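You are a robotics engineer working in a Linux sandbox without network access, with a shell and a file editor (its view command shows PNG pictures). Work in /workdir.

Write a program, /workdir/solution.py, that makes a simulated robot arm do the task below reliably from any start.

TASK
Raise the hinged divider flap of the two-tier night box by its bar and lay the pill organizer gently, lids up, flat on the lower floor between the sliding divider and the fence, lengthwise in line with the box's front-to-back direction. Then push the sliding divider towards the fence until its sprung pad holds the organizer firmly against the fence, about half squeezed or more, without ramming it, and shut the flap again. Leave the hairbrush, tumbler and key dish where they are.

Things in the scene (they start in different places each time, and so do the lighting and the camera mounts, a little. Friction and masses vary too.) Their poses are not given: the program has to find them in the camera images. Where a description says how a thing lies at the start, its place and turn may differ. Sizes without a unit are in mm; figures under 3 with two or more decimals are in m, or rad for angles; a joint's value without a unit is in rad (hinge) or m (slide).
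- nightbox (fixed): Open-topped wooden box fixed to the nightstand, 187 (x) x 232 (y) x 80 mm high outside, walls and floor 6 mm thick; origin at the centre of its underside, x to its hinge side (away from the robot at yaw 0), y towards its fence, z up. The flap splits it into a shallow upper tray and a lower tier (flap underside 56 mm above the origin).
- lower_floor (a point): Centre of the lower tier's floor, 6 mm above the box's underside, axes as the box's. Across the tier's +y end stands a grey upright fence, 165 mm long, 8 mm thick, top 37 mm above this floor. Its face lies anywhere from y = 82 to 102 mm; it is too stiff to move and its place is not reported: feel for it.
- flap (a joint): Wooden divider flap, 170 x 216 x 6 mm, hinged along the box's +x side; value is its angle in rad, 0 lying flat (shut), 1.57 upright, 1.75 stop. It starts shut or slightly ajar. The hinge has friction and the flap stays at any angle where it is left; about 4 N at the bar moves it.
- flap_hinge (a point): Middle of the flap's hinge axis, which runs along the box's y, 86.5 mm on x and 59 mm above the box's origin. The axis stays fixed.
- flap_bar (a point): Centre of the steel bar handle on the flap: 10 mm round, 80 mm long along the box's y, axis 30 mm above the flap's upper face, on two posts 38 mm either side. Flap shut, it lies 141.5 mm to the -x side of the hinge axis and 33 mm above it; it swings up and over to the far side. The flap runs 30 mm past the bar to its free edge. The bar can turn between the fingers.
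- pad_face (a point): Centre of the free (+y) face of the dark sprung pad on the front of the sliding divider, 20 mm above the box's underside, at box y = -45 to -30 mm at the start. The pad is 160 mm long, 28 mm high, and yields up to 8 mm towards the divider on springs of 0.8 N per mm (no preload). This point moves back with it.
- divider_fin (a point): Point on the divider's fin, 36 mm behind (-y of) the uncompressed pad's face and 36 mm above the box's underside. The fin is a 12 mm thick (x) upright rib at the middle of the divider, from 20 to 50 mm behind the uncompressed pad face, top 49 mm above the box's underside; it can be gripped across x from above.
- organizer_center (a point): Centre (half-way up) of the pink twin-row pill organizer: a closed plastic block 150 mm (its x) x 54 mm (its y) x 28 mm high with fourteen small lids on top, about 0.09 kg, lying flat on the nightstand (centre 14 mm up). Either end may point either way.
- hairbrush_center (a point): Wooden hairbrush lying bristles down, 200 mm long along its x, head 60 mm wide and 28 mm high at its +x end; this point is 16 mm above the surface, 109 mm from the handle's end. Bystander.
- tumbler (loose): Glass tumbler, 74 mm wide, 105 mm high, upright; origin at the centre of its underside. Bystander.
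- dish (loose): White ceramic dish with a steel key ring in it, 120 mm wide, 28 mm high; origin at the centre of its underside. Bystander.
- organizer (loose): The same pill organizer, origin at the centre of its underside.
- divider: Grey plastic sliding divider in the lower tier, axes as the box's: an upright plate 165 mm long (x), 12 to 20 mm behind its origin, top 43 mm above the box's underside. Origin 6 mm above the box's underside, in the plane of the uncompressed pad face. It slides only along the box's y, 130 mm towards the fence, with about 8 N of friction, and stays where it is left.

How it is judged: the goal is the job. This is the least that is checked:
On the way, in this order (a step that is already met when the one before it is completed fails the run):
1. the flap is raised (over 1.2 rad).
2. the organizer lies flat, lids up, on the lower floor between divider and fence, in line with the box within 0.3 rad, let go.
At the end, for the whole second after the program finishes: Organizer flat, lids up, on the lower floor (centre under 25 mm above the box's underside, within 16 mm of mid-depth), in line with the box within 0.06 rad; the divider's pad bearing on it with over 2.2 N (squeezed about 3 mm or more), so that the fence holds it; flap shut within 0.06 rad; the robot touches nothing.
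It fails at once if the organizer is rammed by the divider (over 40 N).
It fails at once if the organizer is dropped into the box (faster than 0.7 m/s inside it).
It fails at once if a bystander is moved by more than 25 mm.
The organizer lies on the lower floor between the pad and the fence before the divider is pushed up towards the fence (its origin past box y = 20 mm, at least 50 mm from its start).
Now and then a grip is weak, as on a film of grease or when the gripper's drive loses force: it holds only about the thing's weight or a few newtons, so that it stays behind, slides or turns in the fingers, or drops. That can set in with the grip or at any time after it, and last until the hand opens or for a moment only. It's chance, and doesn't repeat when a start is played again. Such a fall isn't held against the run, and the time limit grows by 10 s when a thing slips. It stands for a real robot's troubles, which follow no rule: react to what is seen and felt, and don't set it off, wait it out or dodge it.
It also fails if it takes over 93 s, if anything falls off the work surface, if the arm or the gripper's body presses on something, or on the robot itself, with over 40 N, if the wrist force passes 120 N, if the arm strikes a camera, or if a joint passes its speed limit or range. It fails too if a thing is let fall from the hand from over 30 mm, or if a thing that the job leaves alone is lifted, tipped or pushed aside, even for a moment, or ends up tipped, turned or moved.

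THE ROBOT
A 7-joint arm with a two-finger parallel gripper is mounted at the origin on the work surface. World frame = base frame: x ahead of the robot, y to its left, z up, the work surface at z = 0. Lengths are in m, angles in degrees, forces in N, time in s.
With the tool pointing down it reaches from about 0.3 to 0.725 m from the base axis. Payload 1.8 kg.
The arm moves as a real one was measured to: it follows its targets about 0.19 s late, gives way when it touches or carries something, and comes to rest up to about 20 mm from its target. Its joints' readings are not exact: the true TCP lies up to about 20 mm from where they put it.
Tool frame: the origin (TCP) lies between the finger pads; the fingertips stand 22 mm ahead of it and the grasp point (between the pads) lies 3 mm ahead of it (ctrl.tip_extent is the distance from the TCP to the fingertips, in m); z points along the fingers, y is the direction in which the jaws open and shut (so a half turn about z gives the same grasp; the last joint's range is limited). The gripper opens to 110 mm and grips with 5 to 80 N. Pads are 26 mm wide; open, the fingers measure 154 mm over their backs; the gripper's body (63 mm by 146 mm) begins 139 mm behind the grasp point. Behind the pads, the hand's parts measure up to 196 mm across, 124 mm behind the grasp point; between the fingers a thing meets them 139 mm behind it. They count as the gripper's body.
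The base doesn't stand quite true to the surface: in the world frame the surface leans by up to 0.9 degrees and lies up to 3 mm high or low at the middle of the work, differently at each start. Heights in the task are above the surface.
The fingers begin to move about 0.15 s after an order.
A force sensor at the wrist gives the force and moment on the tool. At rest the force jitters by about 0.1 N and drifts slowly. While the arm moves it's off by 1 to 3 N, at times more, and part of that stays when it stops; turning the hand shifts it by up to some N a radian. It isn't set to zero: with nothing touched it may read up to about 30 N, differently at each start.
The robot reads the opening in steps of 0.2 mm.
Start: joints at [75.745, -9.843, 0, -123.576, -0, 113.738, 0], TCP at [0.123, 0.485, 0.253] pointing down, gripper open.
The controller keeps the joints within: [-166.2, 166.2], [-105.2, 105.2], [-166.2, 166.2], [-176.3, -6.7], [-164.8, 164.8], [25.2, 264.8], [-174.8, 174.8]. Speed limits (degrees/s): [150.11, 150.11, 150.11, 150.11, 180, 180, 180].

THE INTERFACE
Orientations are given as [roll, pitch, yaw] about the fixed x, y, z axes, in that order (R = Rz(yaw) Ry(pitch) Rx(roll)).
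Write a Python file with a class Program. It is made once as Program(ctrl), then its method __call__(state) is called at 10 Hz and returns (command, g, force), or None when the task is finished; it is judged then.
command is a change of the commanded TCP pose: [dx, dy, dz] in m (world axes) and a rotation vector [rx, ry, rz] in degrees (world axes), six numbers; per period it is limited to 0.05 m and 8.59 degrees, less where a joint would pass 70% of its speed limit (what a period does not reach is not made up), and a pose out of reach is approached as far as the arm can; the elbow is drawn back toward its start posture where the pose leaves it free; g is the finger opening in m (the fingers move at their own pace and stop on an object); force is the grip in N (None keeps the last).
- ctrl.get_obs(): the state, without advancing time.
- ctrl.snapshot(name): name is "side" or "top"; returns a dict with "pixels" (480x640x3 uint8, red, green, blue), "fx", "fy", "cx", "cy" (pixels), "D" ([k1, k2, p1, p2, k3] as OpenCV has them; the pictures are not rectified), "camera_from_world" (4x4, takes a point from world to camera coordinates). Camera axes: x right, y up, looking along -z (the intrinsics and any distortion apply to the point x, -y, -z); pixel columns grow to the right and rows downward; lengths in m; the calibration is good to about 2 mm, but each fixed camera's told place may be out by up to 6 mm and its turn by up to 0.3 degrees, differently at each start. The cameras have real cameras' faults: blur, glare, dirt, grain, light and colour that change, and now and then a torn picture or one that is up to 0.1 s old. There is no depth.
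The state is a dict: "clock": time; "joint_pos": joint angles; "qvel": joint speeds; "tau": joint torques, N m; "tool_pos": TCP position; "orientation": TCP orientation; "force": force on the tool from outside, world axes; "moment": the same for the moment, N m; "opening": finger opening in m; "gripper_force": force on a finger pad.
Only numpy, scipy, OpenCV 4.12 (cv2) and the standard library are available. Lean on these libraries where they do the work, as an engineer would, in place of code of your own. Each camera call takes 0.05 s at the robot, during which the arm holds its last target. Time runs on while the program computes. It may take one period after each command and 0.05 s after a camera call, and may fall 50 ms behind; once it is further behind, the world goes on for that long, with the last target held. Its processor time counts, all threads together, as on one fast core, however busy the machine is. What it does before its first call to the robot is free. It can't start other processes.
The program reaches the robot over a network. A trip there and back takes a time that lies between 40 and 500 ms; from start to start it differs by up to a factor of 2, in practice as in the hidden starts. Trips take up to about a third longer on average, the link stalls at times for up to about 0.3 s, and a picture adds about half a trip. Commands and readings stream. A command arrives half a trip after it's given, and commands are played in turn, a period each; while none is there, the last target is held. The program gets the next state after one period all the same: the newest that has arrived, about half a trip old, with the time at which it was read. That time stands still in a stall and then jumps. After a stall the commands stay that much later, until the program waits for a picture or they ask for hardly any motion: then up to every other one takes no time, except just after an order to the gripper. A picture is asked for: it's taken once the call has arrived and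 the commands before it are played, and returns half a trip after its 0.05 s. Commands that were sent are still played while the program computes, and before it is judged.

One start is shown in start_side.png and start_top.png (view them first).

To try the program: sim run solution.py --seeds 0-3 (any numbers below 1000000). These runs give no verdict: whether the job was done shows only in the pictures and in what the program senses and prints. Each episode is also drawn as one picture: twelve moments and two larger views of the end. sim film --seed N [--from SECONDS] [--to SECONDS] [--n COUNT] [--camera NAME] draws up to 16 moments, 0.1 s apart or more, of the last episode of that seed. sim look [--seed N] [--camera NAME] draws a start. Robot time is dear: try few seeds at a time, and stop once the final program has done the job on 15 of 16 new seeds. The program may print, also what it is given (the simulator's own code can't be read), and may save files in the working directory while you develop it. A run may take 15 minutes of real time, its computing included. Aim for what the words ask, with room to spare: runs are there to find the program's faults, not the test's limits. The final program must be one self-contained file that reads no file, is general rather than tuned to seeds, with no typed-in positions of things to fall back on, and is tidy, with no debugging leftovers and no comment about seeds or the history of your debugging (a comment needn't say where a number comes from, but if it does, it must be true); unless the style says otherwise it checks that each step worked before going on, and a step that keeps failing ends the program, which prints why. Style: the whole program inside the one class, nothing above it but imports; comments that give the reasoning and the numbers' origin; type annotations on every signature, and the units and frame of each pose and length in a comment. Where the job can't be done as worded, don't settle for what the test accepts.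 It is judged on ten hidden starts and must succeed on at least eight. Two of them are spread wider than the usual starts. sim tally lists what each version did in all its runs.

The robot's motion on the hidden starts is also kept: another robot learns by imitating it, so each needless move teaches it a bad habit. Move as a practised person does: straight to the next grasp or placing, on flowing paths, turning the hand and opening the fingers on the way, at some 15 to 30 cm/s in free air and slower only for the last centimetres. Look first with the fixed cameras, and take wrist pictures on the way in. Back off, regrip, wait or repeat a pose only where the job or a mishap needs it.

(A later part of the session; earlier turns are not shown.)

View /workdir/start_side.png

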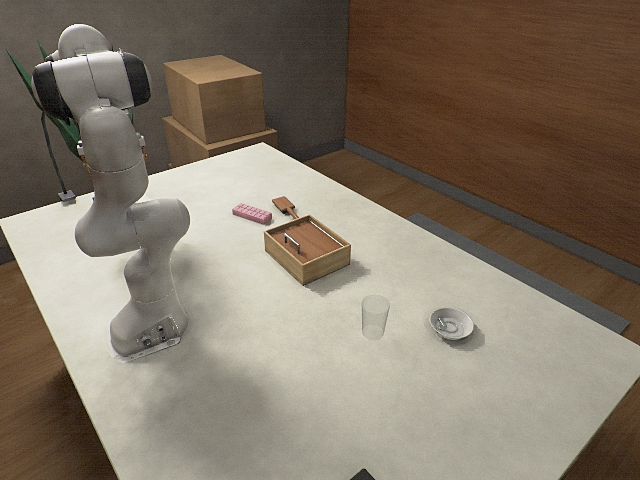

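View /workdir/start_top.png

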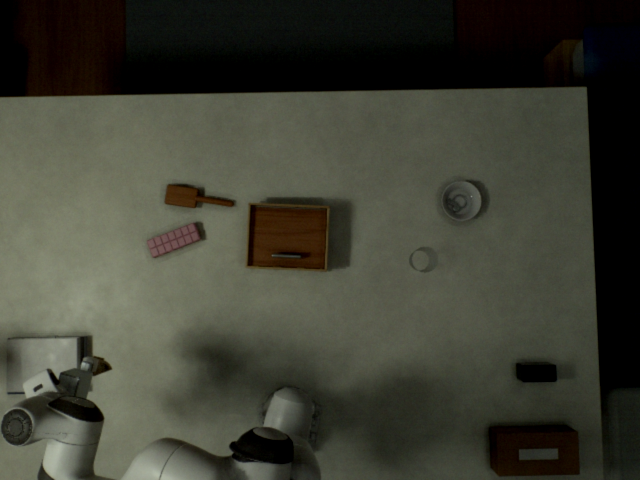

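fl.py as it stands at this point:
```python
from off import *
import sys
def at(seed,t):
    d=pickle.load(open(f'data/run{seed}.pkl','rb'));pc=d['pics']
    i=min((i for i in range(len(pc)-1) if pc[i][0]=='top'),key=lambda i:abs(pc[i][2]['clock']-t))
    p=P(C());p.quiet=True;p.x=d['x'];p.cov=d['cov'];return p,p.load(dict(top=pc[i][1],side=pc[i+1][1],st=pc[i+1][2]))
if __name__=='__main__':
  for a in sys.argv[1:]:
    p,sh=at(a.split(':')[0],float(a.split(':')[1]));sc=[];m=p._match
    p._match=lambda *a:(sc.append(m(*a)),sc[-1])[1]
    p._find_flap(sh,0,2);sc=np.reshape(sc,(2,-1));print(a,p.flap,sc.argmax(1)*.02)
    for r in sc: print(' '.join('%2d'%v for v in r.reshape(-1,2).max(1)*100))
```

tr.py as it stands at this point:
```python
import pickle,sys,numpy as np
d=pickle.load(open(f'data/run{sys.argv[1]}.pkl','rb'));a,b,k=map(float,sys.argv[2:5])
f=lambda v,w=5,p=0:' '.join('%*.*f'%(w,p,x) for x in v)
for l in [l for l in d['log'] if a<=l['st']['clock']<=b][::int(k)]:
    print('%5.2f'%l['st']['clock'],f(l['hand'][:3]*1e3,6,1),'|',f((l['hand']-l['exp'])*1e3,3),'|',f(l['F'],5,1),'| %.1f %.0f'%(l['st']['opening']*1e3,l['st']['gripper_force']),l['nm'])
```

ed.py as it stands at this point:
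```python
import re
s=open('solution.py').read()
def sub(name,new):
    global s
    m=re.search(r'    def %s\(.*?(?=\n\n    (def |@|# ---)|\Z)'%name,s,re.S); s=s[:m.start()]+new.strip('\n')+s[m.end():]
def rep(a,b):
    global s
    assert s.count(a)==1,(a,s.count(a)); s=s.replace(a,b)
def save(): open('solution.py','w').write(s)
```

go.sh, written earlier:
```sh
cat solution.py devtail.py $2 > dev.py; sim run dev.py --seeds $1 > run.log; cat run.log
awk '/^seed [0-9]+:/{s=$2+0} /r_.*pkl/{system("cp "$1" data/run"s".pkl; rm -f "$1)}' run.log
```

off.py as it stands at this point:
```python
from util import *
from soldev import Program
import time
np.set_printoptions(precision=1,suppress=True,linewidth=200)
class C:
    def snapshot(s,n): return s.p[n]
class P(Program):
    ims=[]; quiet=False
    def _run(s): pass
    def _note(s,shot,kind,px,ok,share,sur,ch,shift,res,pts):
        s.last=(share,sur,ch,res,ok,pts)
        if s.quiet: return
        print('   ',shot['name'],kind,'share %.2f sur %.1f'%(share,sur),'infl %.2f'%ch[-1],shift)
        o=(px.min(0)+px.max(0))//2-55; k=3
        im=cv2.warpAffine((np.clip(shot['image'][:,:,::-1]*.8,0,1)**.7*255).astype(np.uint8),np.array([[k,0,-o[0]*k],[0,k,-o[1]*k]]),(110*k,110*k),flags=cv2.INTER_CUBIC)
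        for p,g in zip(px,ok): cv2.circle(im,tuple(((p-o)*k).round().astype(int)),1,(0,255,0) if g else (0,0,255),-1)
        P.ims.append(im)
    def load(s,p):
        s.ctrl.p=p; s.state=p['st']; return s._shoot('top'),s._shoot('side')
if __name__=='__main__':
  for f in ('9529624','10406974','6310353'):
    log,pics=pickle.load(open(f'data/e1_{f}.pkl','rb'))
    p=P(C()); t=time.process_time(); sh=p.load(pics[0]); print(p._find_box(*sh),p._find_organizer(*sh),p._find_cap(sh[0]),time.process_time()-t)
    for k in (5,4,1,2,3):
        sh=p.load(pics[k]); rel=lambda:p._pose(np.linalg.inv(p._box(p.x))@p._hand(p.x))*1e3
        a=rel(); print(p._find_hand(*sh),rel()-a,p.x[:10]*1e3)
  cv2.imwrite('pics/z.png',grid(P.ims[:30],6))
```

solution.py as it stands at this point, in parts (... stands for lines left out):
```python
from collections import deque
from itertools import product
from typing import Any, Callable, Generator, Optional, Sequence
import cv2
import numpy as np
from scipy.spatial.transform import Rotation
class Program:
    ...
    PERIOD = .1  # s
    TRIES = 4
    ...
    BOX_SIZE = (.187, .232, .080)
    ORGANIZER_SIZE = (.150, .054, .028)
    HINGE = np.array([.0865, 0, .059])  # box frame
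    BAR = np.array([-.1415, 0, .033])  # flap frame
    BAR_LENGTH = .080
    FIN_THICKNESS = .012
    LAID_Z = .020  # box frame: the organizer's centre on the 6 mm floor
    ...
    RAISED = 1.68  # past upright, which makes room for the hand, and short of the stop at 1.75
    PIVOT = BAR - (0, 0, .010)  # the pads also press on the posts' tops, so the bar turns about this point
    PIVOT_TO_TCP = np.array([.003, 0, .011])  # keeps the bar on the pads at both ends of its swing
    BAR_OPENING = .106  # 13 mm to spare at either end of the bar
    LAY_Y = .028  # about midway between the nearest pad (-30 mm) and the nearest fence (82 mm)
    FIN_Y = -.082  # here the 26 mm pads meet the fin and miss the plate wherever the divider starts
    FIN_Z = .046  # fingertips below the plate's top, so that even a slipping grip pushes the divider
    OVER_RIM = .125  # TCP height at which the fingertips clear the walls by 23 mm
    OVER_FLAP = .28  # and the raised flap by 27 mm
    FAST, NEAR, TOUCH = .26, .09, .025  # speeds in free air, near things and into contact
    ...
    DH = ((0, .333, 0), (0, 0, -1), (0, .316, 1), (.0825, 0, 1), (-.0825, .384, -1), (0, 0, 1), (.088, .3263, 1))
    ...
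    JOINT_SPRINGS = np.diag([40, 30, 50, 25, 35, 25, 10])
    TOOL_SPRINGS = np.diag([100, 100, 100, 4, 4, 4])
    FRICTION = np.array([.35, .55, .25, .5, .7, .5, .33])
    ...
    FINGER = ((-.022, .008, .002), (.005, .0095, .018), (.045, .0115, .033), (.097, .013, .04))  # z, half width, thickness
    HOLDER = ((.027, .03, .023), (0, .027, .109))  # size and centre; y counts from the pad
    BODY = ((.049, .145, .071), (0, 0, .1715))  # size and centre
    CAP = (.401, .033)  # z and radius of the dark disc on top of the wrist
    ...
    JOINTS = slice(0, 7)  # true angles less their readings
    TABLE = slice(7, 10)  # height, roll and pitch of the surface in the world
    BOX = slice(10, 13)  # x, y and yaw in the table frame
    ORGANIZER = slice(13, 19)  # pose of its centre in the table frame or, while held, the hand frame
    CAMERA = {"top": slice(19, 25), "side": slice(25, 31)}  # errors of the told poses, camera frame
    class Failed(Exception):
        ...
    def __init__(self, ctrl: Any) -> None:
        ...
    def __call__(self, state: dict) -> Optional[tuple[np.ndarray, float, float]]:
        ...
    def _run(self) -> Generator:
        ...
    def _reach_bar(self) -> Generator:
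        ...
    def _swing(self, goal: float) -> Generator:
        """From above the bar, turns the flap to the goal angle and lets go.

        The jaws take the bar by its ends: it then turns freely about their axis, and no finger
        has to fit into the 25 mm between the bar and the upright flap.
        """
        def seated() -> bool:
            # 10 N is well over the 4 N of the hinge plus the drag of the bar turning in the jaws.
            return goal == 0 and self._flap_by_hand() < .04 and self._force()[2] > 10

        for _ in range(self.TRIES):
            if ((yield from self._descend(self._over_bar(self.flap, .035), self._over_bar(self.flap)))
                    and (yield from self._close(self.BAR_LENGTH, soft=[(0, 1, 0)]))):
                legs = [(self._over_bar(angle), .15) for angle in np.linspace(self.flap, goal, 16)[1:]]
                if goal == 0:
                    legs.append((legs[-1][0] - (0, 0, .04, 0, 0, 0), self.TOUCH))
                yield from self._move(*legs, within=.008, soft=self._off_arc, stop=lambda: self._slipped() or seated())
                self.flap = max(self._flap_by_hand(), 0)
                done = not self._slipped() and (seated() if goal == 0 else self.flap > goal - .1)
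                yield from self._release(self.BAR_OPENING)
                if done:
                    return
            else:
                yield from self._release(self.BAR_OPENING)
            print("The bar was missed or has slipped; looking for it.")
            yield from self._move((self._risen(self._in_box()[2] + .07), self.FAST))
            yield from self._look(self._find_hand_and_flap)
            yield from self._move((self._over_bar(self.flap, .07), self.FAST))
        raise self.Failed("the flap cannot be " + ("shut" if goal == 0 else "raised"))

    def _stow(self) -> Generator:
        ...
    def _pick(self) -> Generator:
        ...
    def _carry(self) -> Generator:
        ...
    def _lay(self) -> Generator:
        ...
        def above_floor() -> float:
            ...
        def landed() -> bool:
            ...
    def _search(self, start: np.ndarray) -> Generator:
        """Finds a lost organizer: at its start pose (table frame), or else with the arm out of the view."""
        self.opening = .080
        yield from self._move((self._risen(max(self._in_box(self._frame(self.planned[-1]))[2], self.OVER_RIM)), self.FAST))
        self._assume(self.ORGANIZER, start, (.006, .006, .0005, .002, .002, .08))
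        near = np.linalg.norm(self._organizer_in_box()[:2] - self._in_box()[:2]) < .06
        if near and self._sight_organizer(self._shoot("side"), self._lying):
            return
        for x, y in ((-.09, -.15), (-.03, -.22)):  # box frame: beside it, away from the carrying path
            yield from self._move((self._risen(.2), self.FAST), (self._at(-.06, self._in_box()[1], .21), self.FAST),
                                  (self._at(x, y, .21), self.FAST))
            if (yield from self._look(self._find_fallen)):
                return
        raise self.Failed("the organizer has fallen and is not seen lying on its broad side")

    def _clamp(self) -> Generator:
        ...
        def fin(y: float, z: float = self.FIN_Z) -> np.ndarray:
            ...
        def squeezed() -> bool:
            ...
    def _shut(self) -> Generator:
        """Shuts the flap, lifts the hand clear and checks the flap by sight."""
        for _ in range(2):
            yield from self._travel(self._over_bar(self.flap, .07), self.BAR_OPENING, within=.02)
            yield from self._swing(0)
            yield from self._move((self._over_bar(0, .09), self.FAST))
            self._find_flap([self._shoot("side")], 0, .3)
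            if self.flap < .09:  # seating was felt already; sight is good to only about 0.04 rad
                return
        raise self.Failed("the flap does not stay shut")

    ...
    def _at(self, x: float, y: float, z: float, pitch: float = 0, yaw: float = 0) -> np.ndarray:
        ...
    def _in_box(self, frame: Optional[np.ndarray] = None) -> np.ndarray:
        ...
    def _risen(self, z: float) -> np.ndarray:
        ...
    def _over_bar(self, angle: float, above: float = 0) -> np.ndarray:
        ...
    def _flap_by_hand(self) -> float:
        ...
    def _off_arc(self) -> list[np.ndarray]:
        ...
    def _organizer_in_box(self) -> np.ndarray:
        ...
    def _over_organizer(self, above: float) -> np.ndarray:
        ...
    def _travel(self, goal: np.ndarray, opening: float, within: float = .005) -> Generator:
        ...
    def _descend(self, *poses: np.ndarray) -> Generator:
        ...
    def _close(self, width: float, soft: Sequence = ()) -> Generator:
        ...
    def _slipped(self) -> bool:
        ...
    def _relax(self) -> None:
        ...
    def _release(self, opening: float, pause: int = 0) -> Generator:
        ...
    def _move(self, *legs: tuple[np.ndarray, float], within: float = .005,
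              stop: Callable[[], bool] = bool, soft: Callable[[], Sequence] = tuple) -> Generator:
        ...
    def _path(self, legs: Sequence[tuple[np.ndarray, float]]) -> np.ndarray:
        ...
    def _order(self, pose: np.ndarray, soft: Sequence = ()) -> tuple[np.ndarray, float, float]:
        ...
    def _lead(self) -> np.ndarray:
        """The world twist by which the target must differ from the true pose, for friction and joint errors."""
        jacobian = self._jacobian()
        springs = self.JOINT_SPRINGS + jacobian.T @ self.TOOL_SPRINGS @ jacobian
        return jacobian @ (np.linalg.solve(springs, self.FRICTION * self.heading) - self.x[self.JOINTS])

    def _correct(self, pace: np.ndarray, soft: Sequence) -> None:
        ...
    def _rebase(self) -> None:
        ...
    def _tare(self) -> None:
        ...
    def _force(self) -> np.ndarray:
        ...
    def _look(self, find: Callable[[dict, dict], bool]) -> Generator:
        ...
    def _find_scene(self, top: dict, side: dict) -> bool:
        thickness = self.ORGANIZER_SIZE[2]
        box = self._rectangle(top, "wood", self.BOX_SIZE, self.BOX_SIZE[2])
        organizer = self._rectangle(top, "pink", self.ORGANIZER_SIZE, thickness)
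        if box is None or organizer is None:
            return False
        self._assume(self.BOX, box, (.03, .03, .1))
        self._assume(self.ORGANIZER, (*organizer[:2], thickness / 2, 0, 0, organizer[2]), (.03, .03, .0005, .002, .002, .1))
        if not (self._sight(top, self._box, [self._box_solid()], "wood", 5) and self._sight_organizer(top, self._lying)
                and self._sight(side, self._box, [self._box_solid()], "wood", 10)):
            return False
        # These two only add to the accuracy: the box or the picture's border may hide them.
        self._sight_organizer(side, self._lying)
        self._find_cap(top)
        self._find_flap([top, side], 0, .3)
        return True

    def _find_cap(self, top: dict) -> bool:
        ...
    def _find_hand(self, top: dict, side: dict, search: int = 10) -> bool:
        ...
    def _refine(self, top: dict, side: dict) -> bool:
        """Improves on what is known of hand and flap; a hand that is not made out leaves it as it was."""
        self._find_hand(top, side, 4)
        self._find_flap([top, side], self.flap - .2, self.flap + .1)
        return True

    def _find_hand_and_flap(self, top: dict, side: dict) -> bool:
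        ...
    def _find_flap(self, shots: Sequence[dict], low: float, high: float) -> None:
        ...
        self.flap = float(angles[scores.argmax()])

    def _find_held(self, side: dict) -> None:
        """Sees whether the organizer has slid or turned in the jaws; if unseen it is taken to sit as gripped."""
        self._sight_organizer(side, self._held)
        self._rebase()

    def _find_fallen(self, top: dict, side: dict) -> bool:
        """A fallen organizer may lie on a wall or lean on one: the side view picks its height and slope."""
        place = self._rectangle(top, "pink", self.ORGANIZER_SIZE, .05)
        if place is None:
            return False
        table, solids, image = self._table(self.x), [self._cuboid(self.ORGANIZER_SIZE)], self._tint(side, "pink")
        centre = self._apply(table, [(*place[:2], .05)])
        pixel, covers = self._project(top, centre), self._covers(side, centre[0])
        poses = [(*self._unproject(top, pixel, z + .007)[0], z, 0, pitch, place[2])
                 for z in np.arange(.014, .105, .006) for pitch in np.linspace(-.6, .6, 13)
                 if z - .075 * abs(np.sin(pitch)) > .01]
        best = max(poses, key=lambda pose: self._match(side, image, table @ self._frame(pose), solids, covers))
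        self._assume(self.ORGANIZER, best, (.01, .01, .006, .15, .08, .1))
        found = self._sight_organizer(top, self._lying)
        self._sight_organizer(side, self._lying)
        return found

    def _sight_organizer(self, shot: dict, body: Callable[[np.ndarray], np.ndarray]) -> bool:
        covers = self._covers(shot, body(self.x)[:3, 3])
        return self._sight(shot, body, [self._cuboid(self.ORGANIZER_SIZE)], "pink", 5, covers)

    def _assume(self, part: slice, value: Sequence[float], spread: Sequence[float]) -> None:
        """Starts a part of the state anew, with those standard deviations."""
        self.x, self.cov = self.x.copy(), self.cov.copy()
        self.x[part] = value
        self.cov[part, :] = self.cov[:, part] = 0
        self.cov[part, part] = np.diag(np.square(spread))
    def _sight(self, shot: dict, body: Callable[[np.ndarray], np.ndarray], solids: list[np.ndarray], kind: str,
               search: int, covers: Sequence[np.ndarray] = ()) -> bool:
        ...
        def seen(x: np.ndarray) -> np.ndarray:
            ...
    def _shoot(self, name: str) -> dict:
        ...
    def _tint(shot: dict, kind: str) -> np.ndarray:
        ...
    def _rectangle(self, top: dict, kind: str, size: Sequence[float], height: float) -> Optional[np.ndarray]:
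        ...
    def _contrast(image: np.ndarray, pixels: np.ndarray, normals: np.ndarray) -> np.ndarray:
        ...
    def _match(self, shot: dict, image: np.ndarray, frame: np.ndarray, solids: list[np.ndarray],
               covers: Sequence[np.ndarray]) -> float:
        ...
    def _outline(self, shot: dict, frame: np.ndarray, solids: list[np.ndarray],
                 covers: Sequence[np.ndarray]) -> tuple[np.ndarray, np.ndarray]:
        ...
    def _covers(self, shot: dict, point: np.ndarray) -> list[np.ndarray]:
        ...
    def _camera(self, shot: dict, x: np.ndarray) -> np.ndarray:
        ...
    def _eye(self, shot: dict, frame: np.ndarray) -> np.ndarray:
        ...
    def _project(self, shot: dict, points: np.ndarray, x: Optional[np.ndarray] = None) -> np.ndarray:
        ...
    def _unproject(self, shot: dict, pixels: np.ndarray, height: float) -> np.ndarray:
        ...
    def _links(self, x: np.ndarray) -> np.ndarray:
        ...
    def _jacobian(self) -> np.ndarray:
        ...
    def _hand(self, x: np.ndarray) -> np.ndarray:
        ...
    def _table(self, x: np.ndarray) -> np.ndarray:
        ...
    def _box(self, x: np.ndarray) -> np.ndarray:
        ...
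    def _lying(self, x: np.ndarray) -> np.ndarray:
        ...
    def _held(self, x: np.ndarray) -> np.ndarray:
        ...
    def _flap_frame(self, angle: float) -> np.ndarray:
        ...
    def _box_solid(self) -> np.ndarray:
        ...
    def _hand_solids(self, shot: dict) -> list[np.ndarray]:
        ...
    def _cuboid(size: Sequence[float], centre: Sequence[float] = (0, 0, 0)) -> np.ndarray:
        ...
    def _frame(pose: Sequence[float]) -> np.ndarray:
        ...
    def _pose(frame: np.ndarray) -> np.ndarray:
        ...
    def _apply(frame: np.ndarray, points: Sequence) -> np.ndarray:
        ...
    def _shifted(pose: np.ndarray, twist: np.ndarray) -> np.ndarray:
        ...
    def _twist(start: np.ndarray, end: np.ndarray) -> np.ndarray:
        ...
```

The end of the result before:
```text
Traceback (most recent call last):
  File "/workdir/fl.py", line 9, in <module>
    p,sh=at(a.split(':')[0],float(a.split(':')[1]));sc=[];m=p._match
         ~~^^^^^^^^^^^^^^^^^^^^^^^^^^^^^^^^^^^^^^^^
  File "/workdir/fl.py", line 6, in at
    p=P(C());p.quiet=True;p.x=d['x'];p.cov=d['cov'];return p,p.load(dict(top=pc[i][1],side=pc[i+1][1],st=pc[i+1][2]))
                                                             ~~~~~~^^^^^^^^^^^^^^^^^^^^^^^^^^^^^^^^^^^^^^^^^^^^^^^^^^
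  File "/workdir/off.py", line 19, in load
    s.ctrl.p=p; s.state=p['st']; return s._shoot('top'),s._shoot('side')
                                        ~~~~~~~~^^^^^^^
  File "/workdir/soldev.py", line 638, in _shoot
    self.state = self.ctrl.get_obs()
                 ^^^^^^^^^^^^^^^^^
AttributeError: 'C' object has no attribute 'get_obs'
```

```bash
cd /workdir; sed -i "s/^    def snapshot(s,n): return s.p\[n\]/&\n    def get_obs(s): return s.p['st']/" off.py; python3 fl.py 4:38 4:44 4:13 4:4 0:42 0:35
```

```text
4:38 0.86 [0.3 0.9]
46 46 46 45 47 50 49 50 50 50 49 48 49 48 47 47 48 49 49 48 48 48 47 46 44 40 41 39 39 36 34 32 28 26 24 23 22 14 12 12  9  9  8  8
38 34 36 37 30 29 29 27 30 32 31 26 27 27 25 28 27 28 31 32 32 43 36 36 32 28 27 26 25 27 29 30 31 33 30 31 28 27 28 28 27 27 26 24
4:44 0.0 [0. 0.]
45 45 44 43 41 41 40 40 39 40 38 37 37 34 33 32 31 29 30 29 29 29 28 27 28 30 31 30 31 29 26 26 25 22 22 20 20 17 19 20 15 13 12 12
37 34 36 36 30 29 28 27 28 29 28 25 25 24 23 23 24 24 24 24 24 29 26 27 25 23 24 24 24 23 25 29 28 28 27 27 25 24 26 30 28 25 25 23
4:13 1.72 [1.7 1.7]
43 43 41 41 40 37 34 34 34 35 34 34 34 33 33 33 32 30 29 29 29 29 30 28 30 29 30 27 27 28 25 24 22 22 20 23 24 25 25 26 31 32 46 48
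26 25 31 33 31 29 29 28 27 28 27 26 26 25 24 23 24 23 22 21 22 24 22 20 20 20 20 20 20 20 19 22 22 19 19 19 21 21 21 23 27 34 47 50
4:4 0.1 [0.5 0.1]
44 44 43 42 43 43 42 42 42 42 43 43 44 44 43 43 42 41 40 40 39 37 35 35 32 31 30 29 31 29 27 25 23 26 28 25 17 15 14 14 12 10  8  8
25 30 41 40 35 31 25 26 24 24 27 29 29 27 27 27 29 30 30 30 29 34 30 31 28 24 24 23 23 25 26 28 30 31 29 29 27 26 25 25 24 23 23 22
0:42 0.1 [0.3 0.1]
36 36 37 37 37 38 39 39 38 38 37 37 36 36 36 36 36 36 36 36 36 33 32 32 31 30 29 29 28 27 26 30 26 27 21 20 19 25 21 19 17 14 14 13
39 34 40 39 32 27 28 27 27 30 31 33 31 30 30 30 30 29 31 30 29 29 29 33 36 31 29 26 25 23 22 23 22 20 19 18 17 18 17 17 17 16 17 17
0:35 0.1 [0.  1.7]
37 36 35 33 30 27 23 23 24 24 23 22 22 22 21 23 22 20 20 20 20 21 17 17 17 20 20 16 13 12 11 13 12 10 12 13 13 13 11  9 12 13 15 15
27 25 35 35 32 30 27 27 26 25 25 25 26 25 23 22 22 22 20 21 21 22 21 21 22 18 17 16 16 17 16 16 16 15 15 15 15 15 16 17 22 30 45 52
```

```bash
cd /workdir; cat > t_ang.py <<'E'
def _run(self):
    self.target=self._pose(self._hand(self.x))
    yield from self._look(self._find_scene)
    yield from self._reach_bar()
    for a in (.4,.7,.95,1.25):
        yield from self._swing(a); print('ANG',self.flap)
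        yield from self._move((self._over_bar(self.flap+.2,.09),.26))
        yield from self._look(self._find_hand)
        yield from self._move((self._over_bar(self.flap,.07),.26))
Program._run=_run
E
bash go.sh 5-6 t_ang.py | grep -E "ANG|side any|Stop|miss|seed"
```

```text
seed 5: ran (37.43 s, 0.33 s of it while the program computed)
       t=4.3 side any share 0.70 sur 3.9 [-3  1] [-10.9   3.8  -3.2]
    ANG 0.38225725531976285
       t=9.2 side any share 0.74 sur 0.9 [0 0] [-0.9 -0.3  0.2]
    ANG 0.6394826200845731
       t=15.9 side any share 0.68 sur 0.3 [0 0] [-0.   0.  -0.1]
    ANG 0.8635423785188305
       t=22.5 side any share 0.82 sur 0.1 [0 0] [ 0.1  0.1 -0. ]
    The bar was missed or has slipped; looking for it.
       t=29.0 side any share 0.81 sur 0.2 [0 0] [-0.2 -0.2  0.1]
    ANG 1.2098586862783605
       t=34.8 side any share 0.78 sur 2.0 [0 0] [-0.1  0.2  0.3]
seed 6: ran (36.93 s, 0.35 s of it while the program computed)
       t=4.4 side any share 0.68 sur 8.6 [-4  2] [-14.7   2.4  -4.5]
    ANG 0.3887379359370412
       t=9.2 side any share 0.73 sur 0.9 [0 0] [-0.2  0.5  0. ]
    ANG 0.6493600155479684
       t=15.8 side any share 0.68 sur 0.3 [0 0] [-0.4 -0.2  0.1]
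    ANG 0.8893518104335316
       t=22.2 side any share 0.64 sur 1.5 [-1  0] [-0.2  0.4 -0.2]
    The bar was missed or has slipped; looking for it.
       t=28.5 side any share 0.74 sur 1.8 [0 0] [-0.2  0.1 -0.2]
    ANG 1.2140880590848289
       t=34.5 side any share 0.69 sur 4.9 [-1  0] [-0.7  0.1  0.3]
seed 5 drawn, picture: /workdir/pics/film_19_5.png
seed 6 drawn, picture: /workdir/pics/film_19_6.png
```

```bash
cd /workdir; cat > fl2.py <<'E'
from fl import *
for a in '4:38 4:44 4:4 0:42 5:9 6:9 5:16 6:16 5:22 6:22 5:29 6:28 5:35 6:35 4:13 0:35'.split():
    p,sh=at(a.split(':')[0],float(a.split(':')[1]));s=sh[1]
    leaf=[p._cuboid((.17,.216,.006),(-.0865,0,0))];handle=[p._cuboid((.008,.08,.008),p.BAR)]+[p._cuboid((.006,.006,.03),p.BAR+(0,y,-.015)) for y in(-.038,.038)]
    im=p._tint(s,'any');box=p._box(p.x);cov=p._covers(s,box[:3,3]);R=[]
    for an in np.arange(0,1.76,.02):
        fr=box@p._flap_frame(an);up=p._eye(s,fr)[2]>0;r=[]
        for sol,c in((handle,cov+([] if up else [p._apply(fr,leaf[0])])),(leaf,cov)):
            pts,n=p._outline(s,fr,sol,c)
            if sol is leaf: k=p._apply(p._flap_frame(an),pts)[:,2]>.09;pts,n=pts[k],n[k]
            if not len(pts): r+=[0,0];continue
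            px=p._project(s,p._apply(fr,pts))[None]
            r+=[(np.sqrt(p._contrast(im,px,n))-np.sqrt(p._contrast(im,px,n[:,::-1]*(1,-1)))).sum(),len(pts)]
        R.append(r)
    R=np.array(R);sc=(R[:,0]+R[:,2])/np.sqrt(R[:,1]+R[:,3]+5);s2=(R[:,0]+R[:,2])/(R[:,1]+R[:,3]+15)
    print(a,sc.argmax()*.02,s2.argmax()*.02);print(' '.join('%2d'%v for v in s2.reshape(-1,2).max(1)*100))
E
python3 fl2.py; python3 tr.py 5 2.6 9.2 2;python3 tr.py 5 18 21 2
```

```text
4:38 0.0 0.0
21 13  9  1  0  1  0 -1  1  4  4 -1  0  0  0  0 -1  0  0  1  2 14  7  8  5  3  2  2  1  1  3  5  5  8  4  4  3  3  4  3  3  2  2  0
4:44 0.0 0.0
21 13  9  0  0  0  1  0  0  2  3 -1  0 -1  0  0  0  0  1  0  1  5  4  5  3  1  1  0  0  0  1  5  3  4  3  3  1  0  2  8  3  1  0 -1
4:4 0.12 0.12
 5  8 15 17  6  6  0  0 -1 -1  0  3  3  0  0  0 -1  0  1  2  1  6  4  7  4  2  1  1  1  2  3  4  7  9  4  5  3  3  2  1  0  1  0 -1
0:42 0.0 0.0
25 15  9  3  0 -2  0  0 -2  3  4  6  2  0  0 -2  0 -1  0  1  1  2  2  5  8  6  7  4  3  1  1  2  1  0  0  0  0  0  0  0  0  0  0  0
5:9 0.46 0.46
 4  6  3 11  8  0 -1  1  2  8 21 23 14  5  0 -1  0  2  4  2  0  1  6  8  6  3  1  0  0  0  0  0  0  0  1  1  0  0 -1  0  0  0  0  0
6:9 0.42 0.42
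 5  2  8  9  3 -2  0  0  3  4 26 14  8  4  0  0  5  7  4  2  2  5  5  5  1  0  0  0 -1 -2 -1 -1  0 -1  0 -1 -1 -1  0  0  2  1  0  0
5:16 0.68 0.68
-3 -2 -3 -2 -3 -1 -1  0  2  4  3  2  0 -2  0  3 21 24 20  4  1 -2  8  9  7  4  3  2  1  1  0  0  0  0 -1  0  0  0  0  0  0  1  1  0
6:16 0.68 0.68
-3 -3 -2 -2 -1 -1 -1  0  3  1  3  0  0  0 -2  3 16 18 11  6  0  5  4  5  1  1  1  0  0  0  0  0  0 -1  0 -2 -1 -1 -1 -1 -1  0  0  0
5:22 0.9 0.9
-3 -2 -2 -3 -2 -2  0  0  0  0 -1  0 -1  0  0  2  3  2  1  0  2 10 23 18 15  5  5  6  2  0  0  0  0  0  0 -1  0  0  0  0  0 -1 -1 -1
6:22 0.9400000000000001 0.9400000000000001
 0 -2 -2  0  0 -1  0  0  0 -1 -1 -2  0  1  2  3  4  4  6  4  5  3 14 23 21  6  6  2  3  0  0  0  0  0  0  0 -1  0  0  0  0  0 -1 -2
5:29 1.16 1.16
-2 -2 -1 -3 -2 -2  0  0  0 -1 -1  0 -1  0  0  0  0  0  1  0  0  0  0  0  4  3  4  6 22 30 13 11  6  3  0  0  0  0 -1 -2 -1 -1  0  0
6:28 1.18 1.18
 0 -3 -2 -1 -1 -2 -1  0  0 -2 -2 -1  0  1  1  1  2  0  2  2  5  1  1  1  3  4  4  7 14 30 21  6  4  4  0  0  0 -1 -1 -2 -2 -1 -1  0
5:35 1.2 1.2
-3 -2 -2 -3 -2 -1 -1  0  0 -1 -1 -1 -1  0  0  0  0  0  1  1  0  0 -1 -1  0  4  2  4  7 19 30 19 13  7  3  0  0  0  0  0  0  0  0  0
6:35 1.22 1.22
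-1 -3 -2 -1 -1 -2 -1  0  0 -1 -2 -1  0  0  1  1  2  0  2  2  4  1  1  1  1  3  4  5  7 12 29 24  5  3  3  0  0  0  0 -1 -1  0 -1 -2
4:13 1.72 1.72
 0  0  0  0  0 -2  0  0  0  0  0  0  0  0  0  0  0  0  0 -1  0  2  0  0  0  0  0  0  0  0  0  1  2  0  0  0  1  1  0  2  7 14 28 32
0:35 1.72 1.72
-4 -4 -4 -5 -3 -3 -3 -2 -3 -3 -3 -3 -2 -1  0 -1 -1  0 -1 -1  0  2  0  1  3  1  0  0  0  1  1  1  1  1  1  0  0  0  2  2  8 16 30 38
 2.66 -183.0  197.4  195.6 |  -7   9   1   4  -2  -2 |   2.7  -5.8  -1.1 | 106.1 0 _reach_bar/_move
 2.86 -160.0  160.2  189.1 | -10  10   0  11 -13  15 |   1.2  -6.6  -1.6 | 106.1 0 _reach_bar/_move
 3.06 -135.9  123.6  181.4 | -11  13  -1  14 -13  25 |   2.5  -7.0  -1.6 | 106.1 0 _reach_bar/_move
 3.26 -108.2   84.7  177.6 |  -9  12   1   9 -15  28 |   1.1  -6.3   0.7 | 106.1 0 _reach_bar/_move
 3.46  -83.6   43.3  172.3 |  -7   5   1  -6 -14  24 |   0.6  -7.8  -1.6 | 106.1 0 _reach_bar/_move
 3.66  -67.7   15.6  167.2 |  -5  -2  -1 -14  -8  15 |   2.3  -6.6  -2.3 | 106.1 0 _reach_bar/_move
 3.86  -57.7    3.1  163.9 |  -3  -1  -3  -3  -1   2 |   3.2  -7.1  -1.7 | 106.1 0 _reach_bar/_move
 4.06  -63.6    3.5  160.1 |   0   0   0  -0  -0   0 |  -0.5   0.7   0.2 | 106.1 0 _swing/_descend/_move
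 4.53  -63.5    3.5  160.3 |  -0   0   2   0   1  -1 |  -0.8   0.4   0.3 | 106.1 0 _swing/_descend/_move
 4.73  -60.2    3.4  155.8 |  -1   1   7   4   3  -2 |  -0.6   1.4   0.9 | 106.1 0 _swing/_descend/_move
 4.93  -55.4    4.0  138.7 |  -1   3   6   7   2  -1 |  -1.2   1.0  -0.0 | 106.1 0 _swing/_descend/_move
 5.13  -53.4    4.3  118.6 |  -1   4   3   7   3  -1 |   0.3   0.6   0.3 | 106.1 0 _swing/_descend/_move
 5.33  -53.7    3.3  100.5 |  -2   3  -1   3   5  -1 |  -0.1   0.8  -1.2 | 106.1 0 _swing/_descend/_move
 5.53  -54.4    1.4   91.2 |  -3   1  -6  -0   8  -1 |  -0.1   0.2  -0.9 | 106.1 0 _swing/_descend/_move
 5.73  -53.4    0.1   91.2 |  -2   0  -5  -1   5  -1 |  -0.0   0.5   0.0 | 106.1 0 _swing/_descend/_move
 5.93  -52.5   -0.5   91.7 |  -1  -1  -4  -1   2  -1 |  -0.6   0.3   0.1 | 106.1 0 _swing/_descend/_move
 6.13  -52.2   -0.5   92.0 |  -1  -1  -4  -1   1  -0 |   0.2   0.3  -0.1 | 106.1 0 _swing/_close
 6.33  -52.1   -0.3   92.3 |  -1  -0  -4  -0   1   0 |  -1.1  -8.3  -1.3 | 83.3 8 _swing/_close
 6.53  -52.0   -1.7   92.5 |  -1  -2  -3  -0  -0   2 |   0.5   0.5  -4.2 | 80.4 40 _swing/_move
 6.73  -51.9   -1.7   92.7 |  -1  -2  -4  -1  -0   1 |  -0.1   0.5  -4.1 | 80.4 40 _swing/_move
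 6.93  -50.6   -1.8   98.6 |  -2  -2 -10  -2   6   3 |  -1.0   0.1  -7.3 | 80.4 40 _swing/_move
 7.13  -44.8   -2.1  118.5 |  -4  -2 -10  -4  14   6 |  -2.0  -1.6  -6.7 | 80.4 40 _swing/_move
 7.33  -35.5   -2.5  138.9 |  -1  -3  -2  -7  10   8 |  -1.5  -0.4  -5.5 | 80.4 40 _swing/_move
 7.53  -32.1   -2.6  144.8 |   1  -0   1  -0  -0  -1 |  -1.0  -0.1  -6.3 | 80.4 40 _swing/_release
 7.73  -32.3   -2.2  144.7 |   0   0   1  -2   0   1 |  -0.1   0.3  -0.5 | 99.1 0 _move
 7.93  -32.1   -1.3  144.8 |   0   1  -1  -3   0   4 |   0.0   0.1  -0.1 | 105.8 0 _move
 8.13  -30.4   -1.7  148.1 |   0   1 -12  -6  -2   5 |  -0.2   0.6  -1.1 | 106.1 0 _move
 8.33  -25.9   -0.7  171.9 |  -1   1 -21  -4   2   3 |   0.1   0.8  -1.2 | 106.1 0 _move
 8.53  -17.9    1.5  217.4 |   2   2 -12   3  -6   0 |   0.2   0.7   0.1 | 106.1 0 _move
 8.73  -13.6    3.0  251.2 |   4   3   2   7 -17  -1 |   1.2   0.3   0.9 | 106.1 0 _move
 8.93  -17.3    3.3  258.1 |   0   0   0  -0   0  -0 |   0.2   0.5   0.3 | 106.1 0 _move
18.02  -11.8   -0.4  183.8 |  -2  -0   1   1   4   1 |   0.8   0.9   0.6 | 106.1 0 _swing/_descend/_move
18.23  -11.2   -0.4  170.4 |  -1  -0  -5   1   6   1 |  -0.2  -0.0   0.8 | 106.1 1 _swing/_descend/_move
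18.43  -10.0   -0.5  169.3 |   0  -1  -4   1   3   1 |   0.3   0.3   0.7 | 106.1 0 _swing/_descend/_move
18.62   -9.7   -0.6  169.4 |   1  -1  -4   1   2   1 |   0.1   0.4   0.2 | 106.1 0 _swing/_descend/_move
18.82   -9.7   -0.5  169.4 |   1  -1  -4   1   2   1 |  -0.1  -0.1  -0.0 | 106.1 0 _swing/_close
19.02   -9.7   -0.4  169.4 |   1  -0  -4   1   2   1 |   0.1  -0.1   0.2 | 106.1 0 _swing/_close
19.23   -9.7   -2.5  169.3 |   1  -2  -4  -4   2   4 |   0.1  -1.2  -1.6 | 80.6 40 _swing/_close
19.43   -9.7   -2.5  169.3 |   1  -3  -4  -4   2   4 |   0.2  -0.7  -1.4 | 80.6 40 _swing/_move
19.62   -9.4   -2.6  169.8 |  -3  -3  -7  -4   1   4 |  -0.1   0.4  -6.9 | 80.6 40 _swing/_move
19.82   -3.1   -2.8  175.7 | -12  -3 -12  -5   4   5 |  -0.1   0.3  -9.5 | 80.4 40 _swing/_move
20.02    9.5   -2.9  185.5 | -12  -3 -10  -4  15   5 |  -2.6  -0.3  -5.3 | 80.4 40 _swing/_move
20.23   15.1   -3.0  189.0 | -10  -3  -9  -3  25   4 |  -4.5   0.2  -3.5 | 80.4 40 _swing/_move
20.43   15.5   -3.0  189.3 | -10  -3  -9  -3  25   4 |  -4.9   0.1  -3.4 | 80.4 40 _swing/_move
20.62   15.9   -3.0  189.6 | -10  -3  -9  -3  24   4 |  -3.7  -0.5  -6.2 | 80.4 40 _swing/_move
20.82   17.9   -3.0  190.8 |   1  -0   1   0  -2  -0 |  -4.1  -0.9  -6.1 | 80.4 40 _swing/_release
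```

```bash
cd /workdir; python3 tr.py 5 25.5 28 3; python3 - <<'E'
from ed import *
sub('_find_flap','''
    def _find_flap(self, side: dict, low: float, high: float) -> None:
        """Takes as the flap's angle the one in that range at which its outline best meets edges."""
        def score(angle: float) -> float:
            swung = self._flap_frame(angle)
            frame = box @ swung
            solids = handle + leaf if self._eye(side, frame)[2] > 0 else leaf + handle
            points, normals = self._outline(side, frame, solids, covers)
            # Down inside the box, the leaf's edges cannot be told from those of the walls.
            clear = (points[:, 2] > .004) | (self._apply(swung, points)[:, 2] > self.BOX_SIZE[2] + .01)
            return self._match(side, image, self._apply(frame, points[clear]), normals[clear])

        leaf = [self._cuboid((.17, .216, .006), (-.0865, 0, 0))]  # flap frame
        handle = [self._cuboid((.008, self.BAR_LENGTH, .008), self.BAR)]
        handle += [self._cuboid((.006, .006, .03), self.BAR + (0, y, -.015)) for y in (-.038, .038)]
        box = self._box(self.x)
        image, covers = self._tint(side, "any"), self._covers(side, box[:3, 3])
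        self.flap = float(max(np.arange(max(low, 0), min(high, 1.76), .02), key=score))
''')
sub('_match','''
    def _match(self, shot: dict, image: np.ndarray, points: np.ndarray, normals: np.ndarray) -> float:
        """How well an outline (world points) meets edges. Contrast along it marks clutter, and counts against it."""
        if not len(points):
            return 0.0
        pixels = self._project(shot, points)[None]
        across, along = (np.sqrt(self._contrast(image, pixels, way)) for way in (normals, normals[:, ::-1] * (1, -1)))
        return (across - along).sum() / np.sqrt(len(points) + 5)
''')
sub('_find_fallen','''
    def _find_fallen(self, top: dict, side: dict) -> bool:
        """A fallen organizer may lie on a wall or lean on one: the side view picks its height and slope."""
        def score(pose: Sequence[float]) -> float:
            frame = table @ self._frame(pose)
            points, normals = self._outline(side, frame, [self._cuboid(self.ORGANIZER_SIZE)], covers)
            return self._match(side, image, self._apply(frame, points), normals)

        place = self._rectangle(top, "pink", self.ORGANIZER_SIZE, .05)
        if place is None:
            return False
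        table, image = self._table(self.x), self._tint(side, "pink")
        centre = self._apply(table, [(*place[:2], .05)])
        pixel, covers = self._project(top, centre), self._covers(side, centre[0])
        poses = [(*self._unproject(top, pixel, z)[0], z, 0, pitch, place[2])  # table frame
                 for z in np.arange(.014, .105, .006) for pitch in np.linspace(-.6, .6, 13)
                 if z - self.ORGANIZER_SIZE[0] / 2 * abs(np.sin(pitch)) > .01]
        self._assume(self.ORGANIZER, max(poses, key=score), (.01, .01, .006, .15, .08, .1))
        found = self._sight_organizer(top, self._lying)
        self._sight_organizer(side, self._lying)
        return found
''')
import ed
ed.s=ed.s.replace("_find_flap([top, side],","_find_flap(side,").replace('_find_flap([self._shoot("side")],','_find_flap(self._shoot("side"),')
rep('''        def seated() -> bool:
            # 10 N is well over the 4 N of the hinge plus the drag of the bar turning in the jaws.
            return goal == 0 and self._flap_by_hand() < .04 and self._force()[2] > 10
''','''        def arrived() -> bool:
            if goal > 0:
                return self._flap_by_hand() > goal - .03
            # The seat is felt: 10 N is well over the 4 N of the hinge plus the drag of the turning bar.
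            return self._flap_by_hand() < .05 and self._force()[2] > 10
''')
rep('''                if goal == 0:
                    legs.append((legs[-1][0] - (0, 0, .04, 0, 0, 0), self.TOUCH))
                yield from self._move(*legs, within=.008, soft=self._off_arc, stop=lambda: self._slipped() or seated())
''','''                # The arm gives way under the hinge's friction, so the target creeps on past the goal.
                legs.append((self._over_bar(goal + .15) if goal > 0 else self._over_bar(0, -.05), self.TOUCH))
                yield from self._move(*legs, soft=self._off_arc, stop=lambda: self._slipped() or arrived())
''')
rep("(seated() if goal == 0 else self.flap > goal - .1)","arrived()")
rep('''for friction and joint errors."""
''','''for friction, joint errors and sag."""
        sag = (0, 0, .003, 0, 0, 0)  # as measured at rest
''')
rep("- self.x[self.JOINTS])\n","- self.x[self.JOINTS]) + sag\n")
save()
E
cat > t_chk.py <<'E'
_sw=Base._swing
def _swing(s,goal):
    if goal==0:
        x,c=s.x,s.cov; sh=s._shoot('top'),s._shoot('side')
    yield from _sw(s,goal)
Program._swing=_swing
E
cat >> devtail.py <<'E'
    def _relax(s):
        import sys
        f=sys._getframe(2).f_code.co_name
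        print('  t=%.1f relax'%s.clock,f,(s._in_box()*1e3).round(0),'F',s._force().round(1),'flap %.2f'%s.flap,'open %.1f'%(s.state['opening']*1e3),(s._in_box(s._held(s.x))*1e3).round(0) if f=='_lay' else '')
        Base._relax(s)
    def _close(s,w,soft=()):
        a=s._in_box(); r=yield from Base._close(s,w,soft)
        print('  t=%.1f close'%s.clock,w,r,'err',((a-s._in_box(s._frame(s.planned[-1])))*1e3).round(0),'F',s._force().round(1),'g %.0f'%s.state['gripper_force'],'flap %.2f'%s.flap); return r
E
bash go.sh 1-4 t_chk.py
```

```text
25.59   16.7    1.3  189.3 |   2   1  -3   2   1   0 |  -0.1  -0.1   0.0 | 106.1 0 _swing/_close
25.89   16.4   -2.9  189.1 |   1  -3  -3  -6   1   4 |  -0.4   0.7  -0.6 | 80.4 41 _swing/_move
26.19   16.5   -2.9  189.3 |  -3  -3  -6  -6   1   4 |  -0.4   0.9  -6.0 | 80.4 41 _swing/_move
26.49   26.1   -3.1  194.7 | -21  -3 -12  -4  14   5 |  -2.7   2.5  -7.6 | 80.4 40 _swing/_move
26.79   47.2   -3.3  203.1 | -17  -3  -8   0  27   5 |  -6.3   1.6  -1.1 | 80.4 40 _swing/_move
27.09   50.6   -3.3  204.1 | -16  -3  -7   0  25   5 |  -5.3   1.4  -1.7 | 80.4 40 _swing/_move
27.39   50.8   -3.2  204.2 |   0   0   0  -0  -0   0 |  -5.5   0.8  -3.5 | 80.4 40 _swing/_release
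27.69   52.3   -3.2  204.2 |   2   0  -0  -0  -4  -1 |   0.2  -0.1  -0.1 | 99.1 0 _swing/_move
27.99   52.2   -3.2  203.5 |   1   0  -7  -0  -2  -1 |  -0.2  -0.2  -1.1 | 106.1 0 _swing/_move
seed 1: ran (37.53 s, 0.17 s of it while the program computed)
  peaks (forces smoothed over 0.04 s; joint_speed as a share of its limit): {'wrist_N': 17.72, 'joint_speed': 0.42}
  printed:
       t=0.2 top wood share 1.00 sur 3.0 [ 0 -1] [2.1 0.7 1.8]
       t=0.2 top pink share 1.00 sur 0.6 [-1  0] [-0.3 -0.5  0.8]
       t=0.2 side wood share 0.95 sur 7.7 [3 2] [-2.6  7.2 -6.4]
       t=0.2 side pink share 1.00 sur 1.9 [1 1] [-0.7 -0.7  0.7]
       t=0.2 top dark share 0.60 sur 4.1 [ 0 -1] [0.2 1.6 2.1]
       t=3.8 top dark share 1.00 sur 1.2 [0 2] [-4.3  0.7 -1.3]
       t=3.8 side any share 0.70 sur 5.4 [-3  2] [-13.8   3.6  -4.3]
      t=6.0 close 0.08 True err [-1. -0. -4. -0.  1. -1.] F [-2.6 -2.3 -0.3] g 40 flap 0.04
      t=8.1 relax _swing [128.  -6. 207.   1. -21.  -2.] F [-3.3 -0.   1.3] flap 1.69 open 80.2 
       t=12.3 top dark share 0.90 sur 2.6 [0 1] [-1.   0.7 -0.9]
       t=12.3 side any share 0.77 sur 2.7 [-1  0] [-0.7  1.5 -0.9]
      t=14.3 close 0.054 True err [-3.  1.  1. -0.  1.  0.] F [-1.   0.2  2.1] g 40 flap 1.75
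       t=17.7 side pink share 0.93 sur 0.6 [0 0] [ 0.1 -0.  -0. ]
      t=19.4 relax _lay [-7. 27. 37. -3.  1.  0.] F [-0.4 -0.3  3.5] flap 1.75 open 51.8 [-3. 27. 21. -3.  2.  1.]
      t=24.0 close 0.012 True err [ 0. -0. -5. -1.  2.  5.] F [-0.1 -0.5 -2.9] g 40 flap 1.75
      t=26.6 relax _clamp [   -3.    -6.    41.     3.    -2. -1574.] F [ -1.4 -19.1  -0.4] flap 1.75 open 10.1 
      t=32.0 close 0.08 True err [ 2. -0. -5.  5. -0. -0.] F [ 0.6 -1.3 -2.4] g 40 flap 1.75
      t=34.2 relax _swing [-49.  -3.  93.  -5.  -6.  -5.] F [-4.4  0.7 26.8] flap 0.00 open 80.4 
    Done: the organizer is clamped and the flap is shut.
    [ 0.0018  0.0051 -0.0033 -0.0031  0.016  -0.0272  0.0093 -0.0019  0.0061 -0.0001  0.5623  0.0468  0.2244]
    /workdir/data/r_10406974.pkl
seed 2: ran (38.6 s, 0.17 s of it while the program computed)
  peaks (forces smoothed over 0.04 s; joint_speed as a share of its limit): {'wrist_N': 19.62, 'joint_speed': 0.38}
  printed:
       t=0.2 top wood share 1.00 sur 1.4 [ 0 -1] [-3.8 -7.2  4.4]
       t=0.2 top pink share 0.99 sur 0.4 [-2  0] [ 0.5  0.7 -0.2]
       t=0.2 side wood share 1.00 sur 2.5 [ 1 -2] [-3.4 -1.3 -3.7]
       t=0.2 side pink share 1.00 sur 0.9 [0 0] [ 0.   0.2 -0.5]
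       t=0.2 top dark share 0.53 sur 2.3 [-2 -4] [ 3.3 -0.6 -4.5]
       t=4.5 top dark share 1.00 sur 0.3 [0 0] [-0.4  0.3 -0.2]
       t=4.5 side any share 0.72 sur 3.2 [-2  0] [-7.5  4.1 -0.2]
      t=6.8 close 0.08 True err [-0. -1. -4. -1.  1. -1.] F [-0.8 -0.9  0. ] g 40 flap 0.08
      t=8.9 relax _swing [129.  -6. 208.   1. -35.  -2.] F [-3.5  0.4  1.1] flap 1.69 open 80.2 
       t=12.7 top dark share 0.93 sur 5.3 [-1  0] [ 0.8 -0.7  0.7]
       t=12.7 side any share 0.80 sur 2.2 [-1  0] [-0.9  1.1 -1. ]
      t=14.8 close 0.054 True err [-2.  0. -0. -1. -0. -5.] F [-0.   0.1 -0.5] g 40 flap 1.75
       t=17.3 side pink share 1.00 sur 0.8 [ 0 -1] [0.  0.1 0. ]
      t=19.2 relax _lay [-4. 28. 32.  0. -1. -2.] F [-1.6  0.5  5.1] flap 1.75 open 51.8 [-2. 28. 20. -1.  5. -1.]
      t=23.7 close 0.012 True err [ 0.  1. -3. -5. -3. 10.] F [-1.   0.6  1.3] g 40 flap 1.75
      t=26.3 relax _clamp [   -1.    -9.    40.     3.    -2. -1573.] F [ -1.2 -18.6   0.1] flap 1.75 open 9.8 
      t=32.1 close 0.08 True err [ 2.  0. -5.  3. -0.  0.] F [ 0.2 -2.1 -2.5] g 40 flap 1.75
      t=34.8 relax _swing [-49.  -4.  91.   1. -11.  -4.] F [ 1.2  0.7 11.8] flap 0.00 open 80.4 
    Done: the organizer is clamped and the flap is shut.
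    [ 0.0029  0.0006 -0.0061 -0.0039  0.0109 -0.0317  0.0109  0.0015  0.0053 -0.0077  0.5523 -0.1445 -0.2075]
    /workdir/data/r_6310353.pkl
seed 3: ran (38.33 s, 0.19 s of it while the program computed)
  peaks (forces smoothed over 0.04 s; joint_speed as a share of its limit): {'wrist_N': 17.74, 'joint_speed': 0.35}
  printed:
       t=0.2 top wood share 1.00 sur 1.7 [ 0 -1] [4.  1.6 3.4]
       t=0.2 top pink share 1.00 sur 0.4 [-3 -1] [0.1 0.3 0. ]
       t=0.2 side wood share 1.00 sur 1.4 [0 0] [-0.8 -2.7  2.1]
       t=0.2 side pink share 1.00 sur 3.3 [1 0] [-1.1 -1.6  0.4]
       t=0.2 top dark share 0.62 sur 0.7 [ 0 -2] [ 0.3 -1.4 -1.5]
       t=4.3 top dark share 0.97 sur 0.6 [2 0] [ 0.3 -2.8  2.9]
       t=4.3 side any share 0.69 sur 5.3 [-4  2] [-13.2   4.3  -5.5]
      t=6.5 close 0.08 True err [-1. -0. -4. -1.  1. -1.] F [-1.7 -1.8  0.6] g 40 flap 0.14
      t=8.5 relax _swing [128.  -4. 210.   0. -28.   1.] F [-3.   0.5  1.8] flap 1.68 open 79.9 
       t=12.4 top dark share 0.97 sur 3.3 [0 1] [-0.5  0.  -0.1]
       t=12.4 side any share 0.75 sur 2.1 [-1  0] [-0.8  1.5 -1.4]
      t=14.4 close 0.054 True err [-3. -0.  0. -2.  1. -5.] F [-0.3  0.1 -0.6] g 40 flap 1.74
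       t=17.1 side pink share 0.84 sur 0.4 [0 0] [0.1 0.2 0. ]
      t=18.9 relax _lay [-3. 28. 33. -0.  1. -2.] F [-0.1  0.2  4. ] flap 1.74 open 51.8 [-3. 28. 20.  2. 21.  2.]
      t=23.6 close 0.012 True err [ 0. -0. -6. -0.  3.  5.] F [-0.5 -0.3 -3. ] g 40 flap 1.74
      t=26.6 relax _clamp [   -1.    10.    41.     4.     1. -1576.] F [ -0.9 -16.5  -0.3] flap 1.74 open 9.8 
      t=32.1 close 0.08 True err [ 1. -1. -5.  3. -0. -1.] F [-0.1 -1.  -2. ] g 40 flap 1.74
      t=34.7 relax _swing [-49.  -1.  90.  -3.  -6.  -5.] F [ 0.   0.5 10.8] flap 0.00 open 80.4 
    Done: the organizer is clamped and the flap is shut.
    [ 0.0025  0.0069 -0.0051 -0.0009  0.0144 -0.0279  0.0123 -0.0011  0.0009 -0.0138  0.566  -0.0764  0.0401]
    /workdir/data/r_10521241.pkl
seed 4: ran (38.58 s, 0.19 s of it while the program computed)
  peaks (forces smoothed over 0.04 s; joint_speed as a share of its limit): {'wrist_N': 16.92, 'joint_speed': 0.43}
  printed:
       t=0.2 top wood share 1.00 sur 0.3 [0 0] [-6.1 -5.3 -1.4]
       t=0.2 top pink share 1.00 sur 0.2 [-3 -1] [-0.5 -0.1 -0. ]
       t=0.2 side wood share 0.96 sur 1.2 [0 1] [-0.6 -0.5  1.8]
       t=0.2 side pink share 1.00 sur 1.6 [0 0] [ 0.3  0.8 -0.5]
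       t=0.2 top dark share 0.53 sur 0.6 [ 0 -2] [ 1.2 -3.3 -4.4]
       t=4.6 top dark share 1.00 sur 1.7 [-1  2] [-4.   0.8 -1.9]
       t=4.6 side any share 0.75 sur 3.5 [-2  0] [-8.2  1.3 -0.5]
      t=6.7 close 0.08 True err [ 1.  0. -4.  3.  1. -2.] F [ 0.2 -1.6 -0.7] g 40 flap 0.12
      t=8.7 relax _swing [125.  -5. 209.  -2. -89.   1.] F [-2.9 -0.2  1.3] flap 1.66 open 80.2 
       t=12.7 top dark share 0.90 sur 1.0 [1 0] [-0.7  0.1 -0.4]
       t=12.7 side any share 0.78 sur 4.1 [-1  1] [-1.1  1.5 -1.9]
      t=14.8 close 0.054 True err [-2. -1.  1.  0. -0.  8.] F [-0.5 -0.5  1.8] g 40 flap 1.74
       t=18.0 side pink share 0.55 sur 0.3 [1 0] [0.1 0.2 0. ]
      t=19.8 relax _lay [-5. 27. 35. -1. -0. -0.] F [-1.2 -0.   3.8] flap 1.74 open 51.8 [ -2.  27.  20.   1. -28.   0.]
      t=24.4 close 0.012 True err [ 0.  0. -6. -0.  5.  3.] F [-1.2 -0.3 -2.9] g 40 flap 1.74
      t=27.5 relax _clamp [   -1.    10.    41.     7.     1. -1576.] F [ -0.  -16.7   0.9] flap 1.74 open 10.1 
      t=32.4 close 0.08 True err [-1. -2.  1. -8.  2.  2.] F [-0.8 -0.7  0.3] g 40 flap 1.74
      t=35.0 relax _swing [-49.  -2.  93.  13.   3.  -2.] F [-1.4 -1.4 11.6] flap 0.00 open 80.2 
    Done: the organizer is clamped and the flap is shut.
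    [-0.0001  0.0059 -0.0014 -0.0091  0.0118 -0.0229  0.0083 -0.0018 -0.0046  0.0071  0.5996 -0.1069 -0.2104]
    /workdir/data/r_8481985.pkl
seed 1 drawn, picture: /workdir/pics/film_23_1.png
seed 2 drawn, picture: /workdir/pics/film_23_2.png
seed 3 drawn, picture: /workdir/pics/film_23_3.png
seed 4 drawn, picture: /workdir/pics/film_23_4.png
4 run
```

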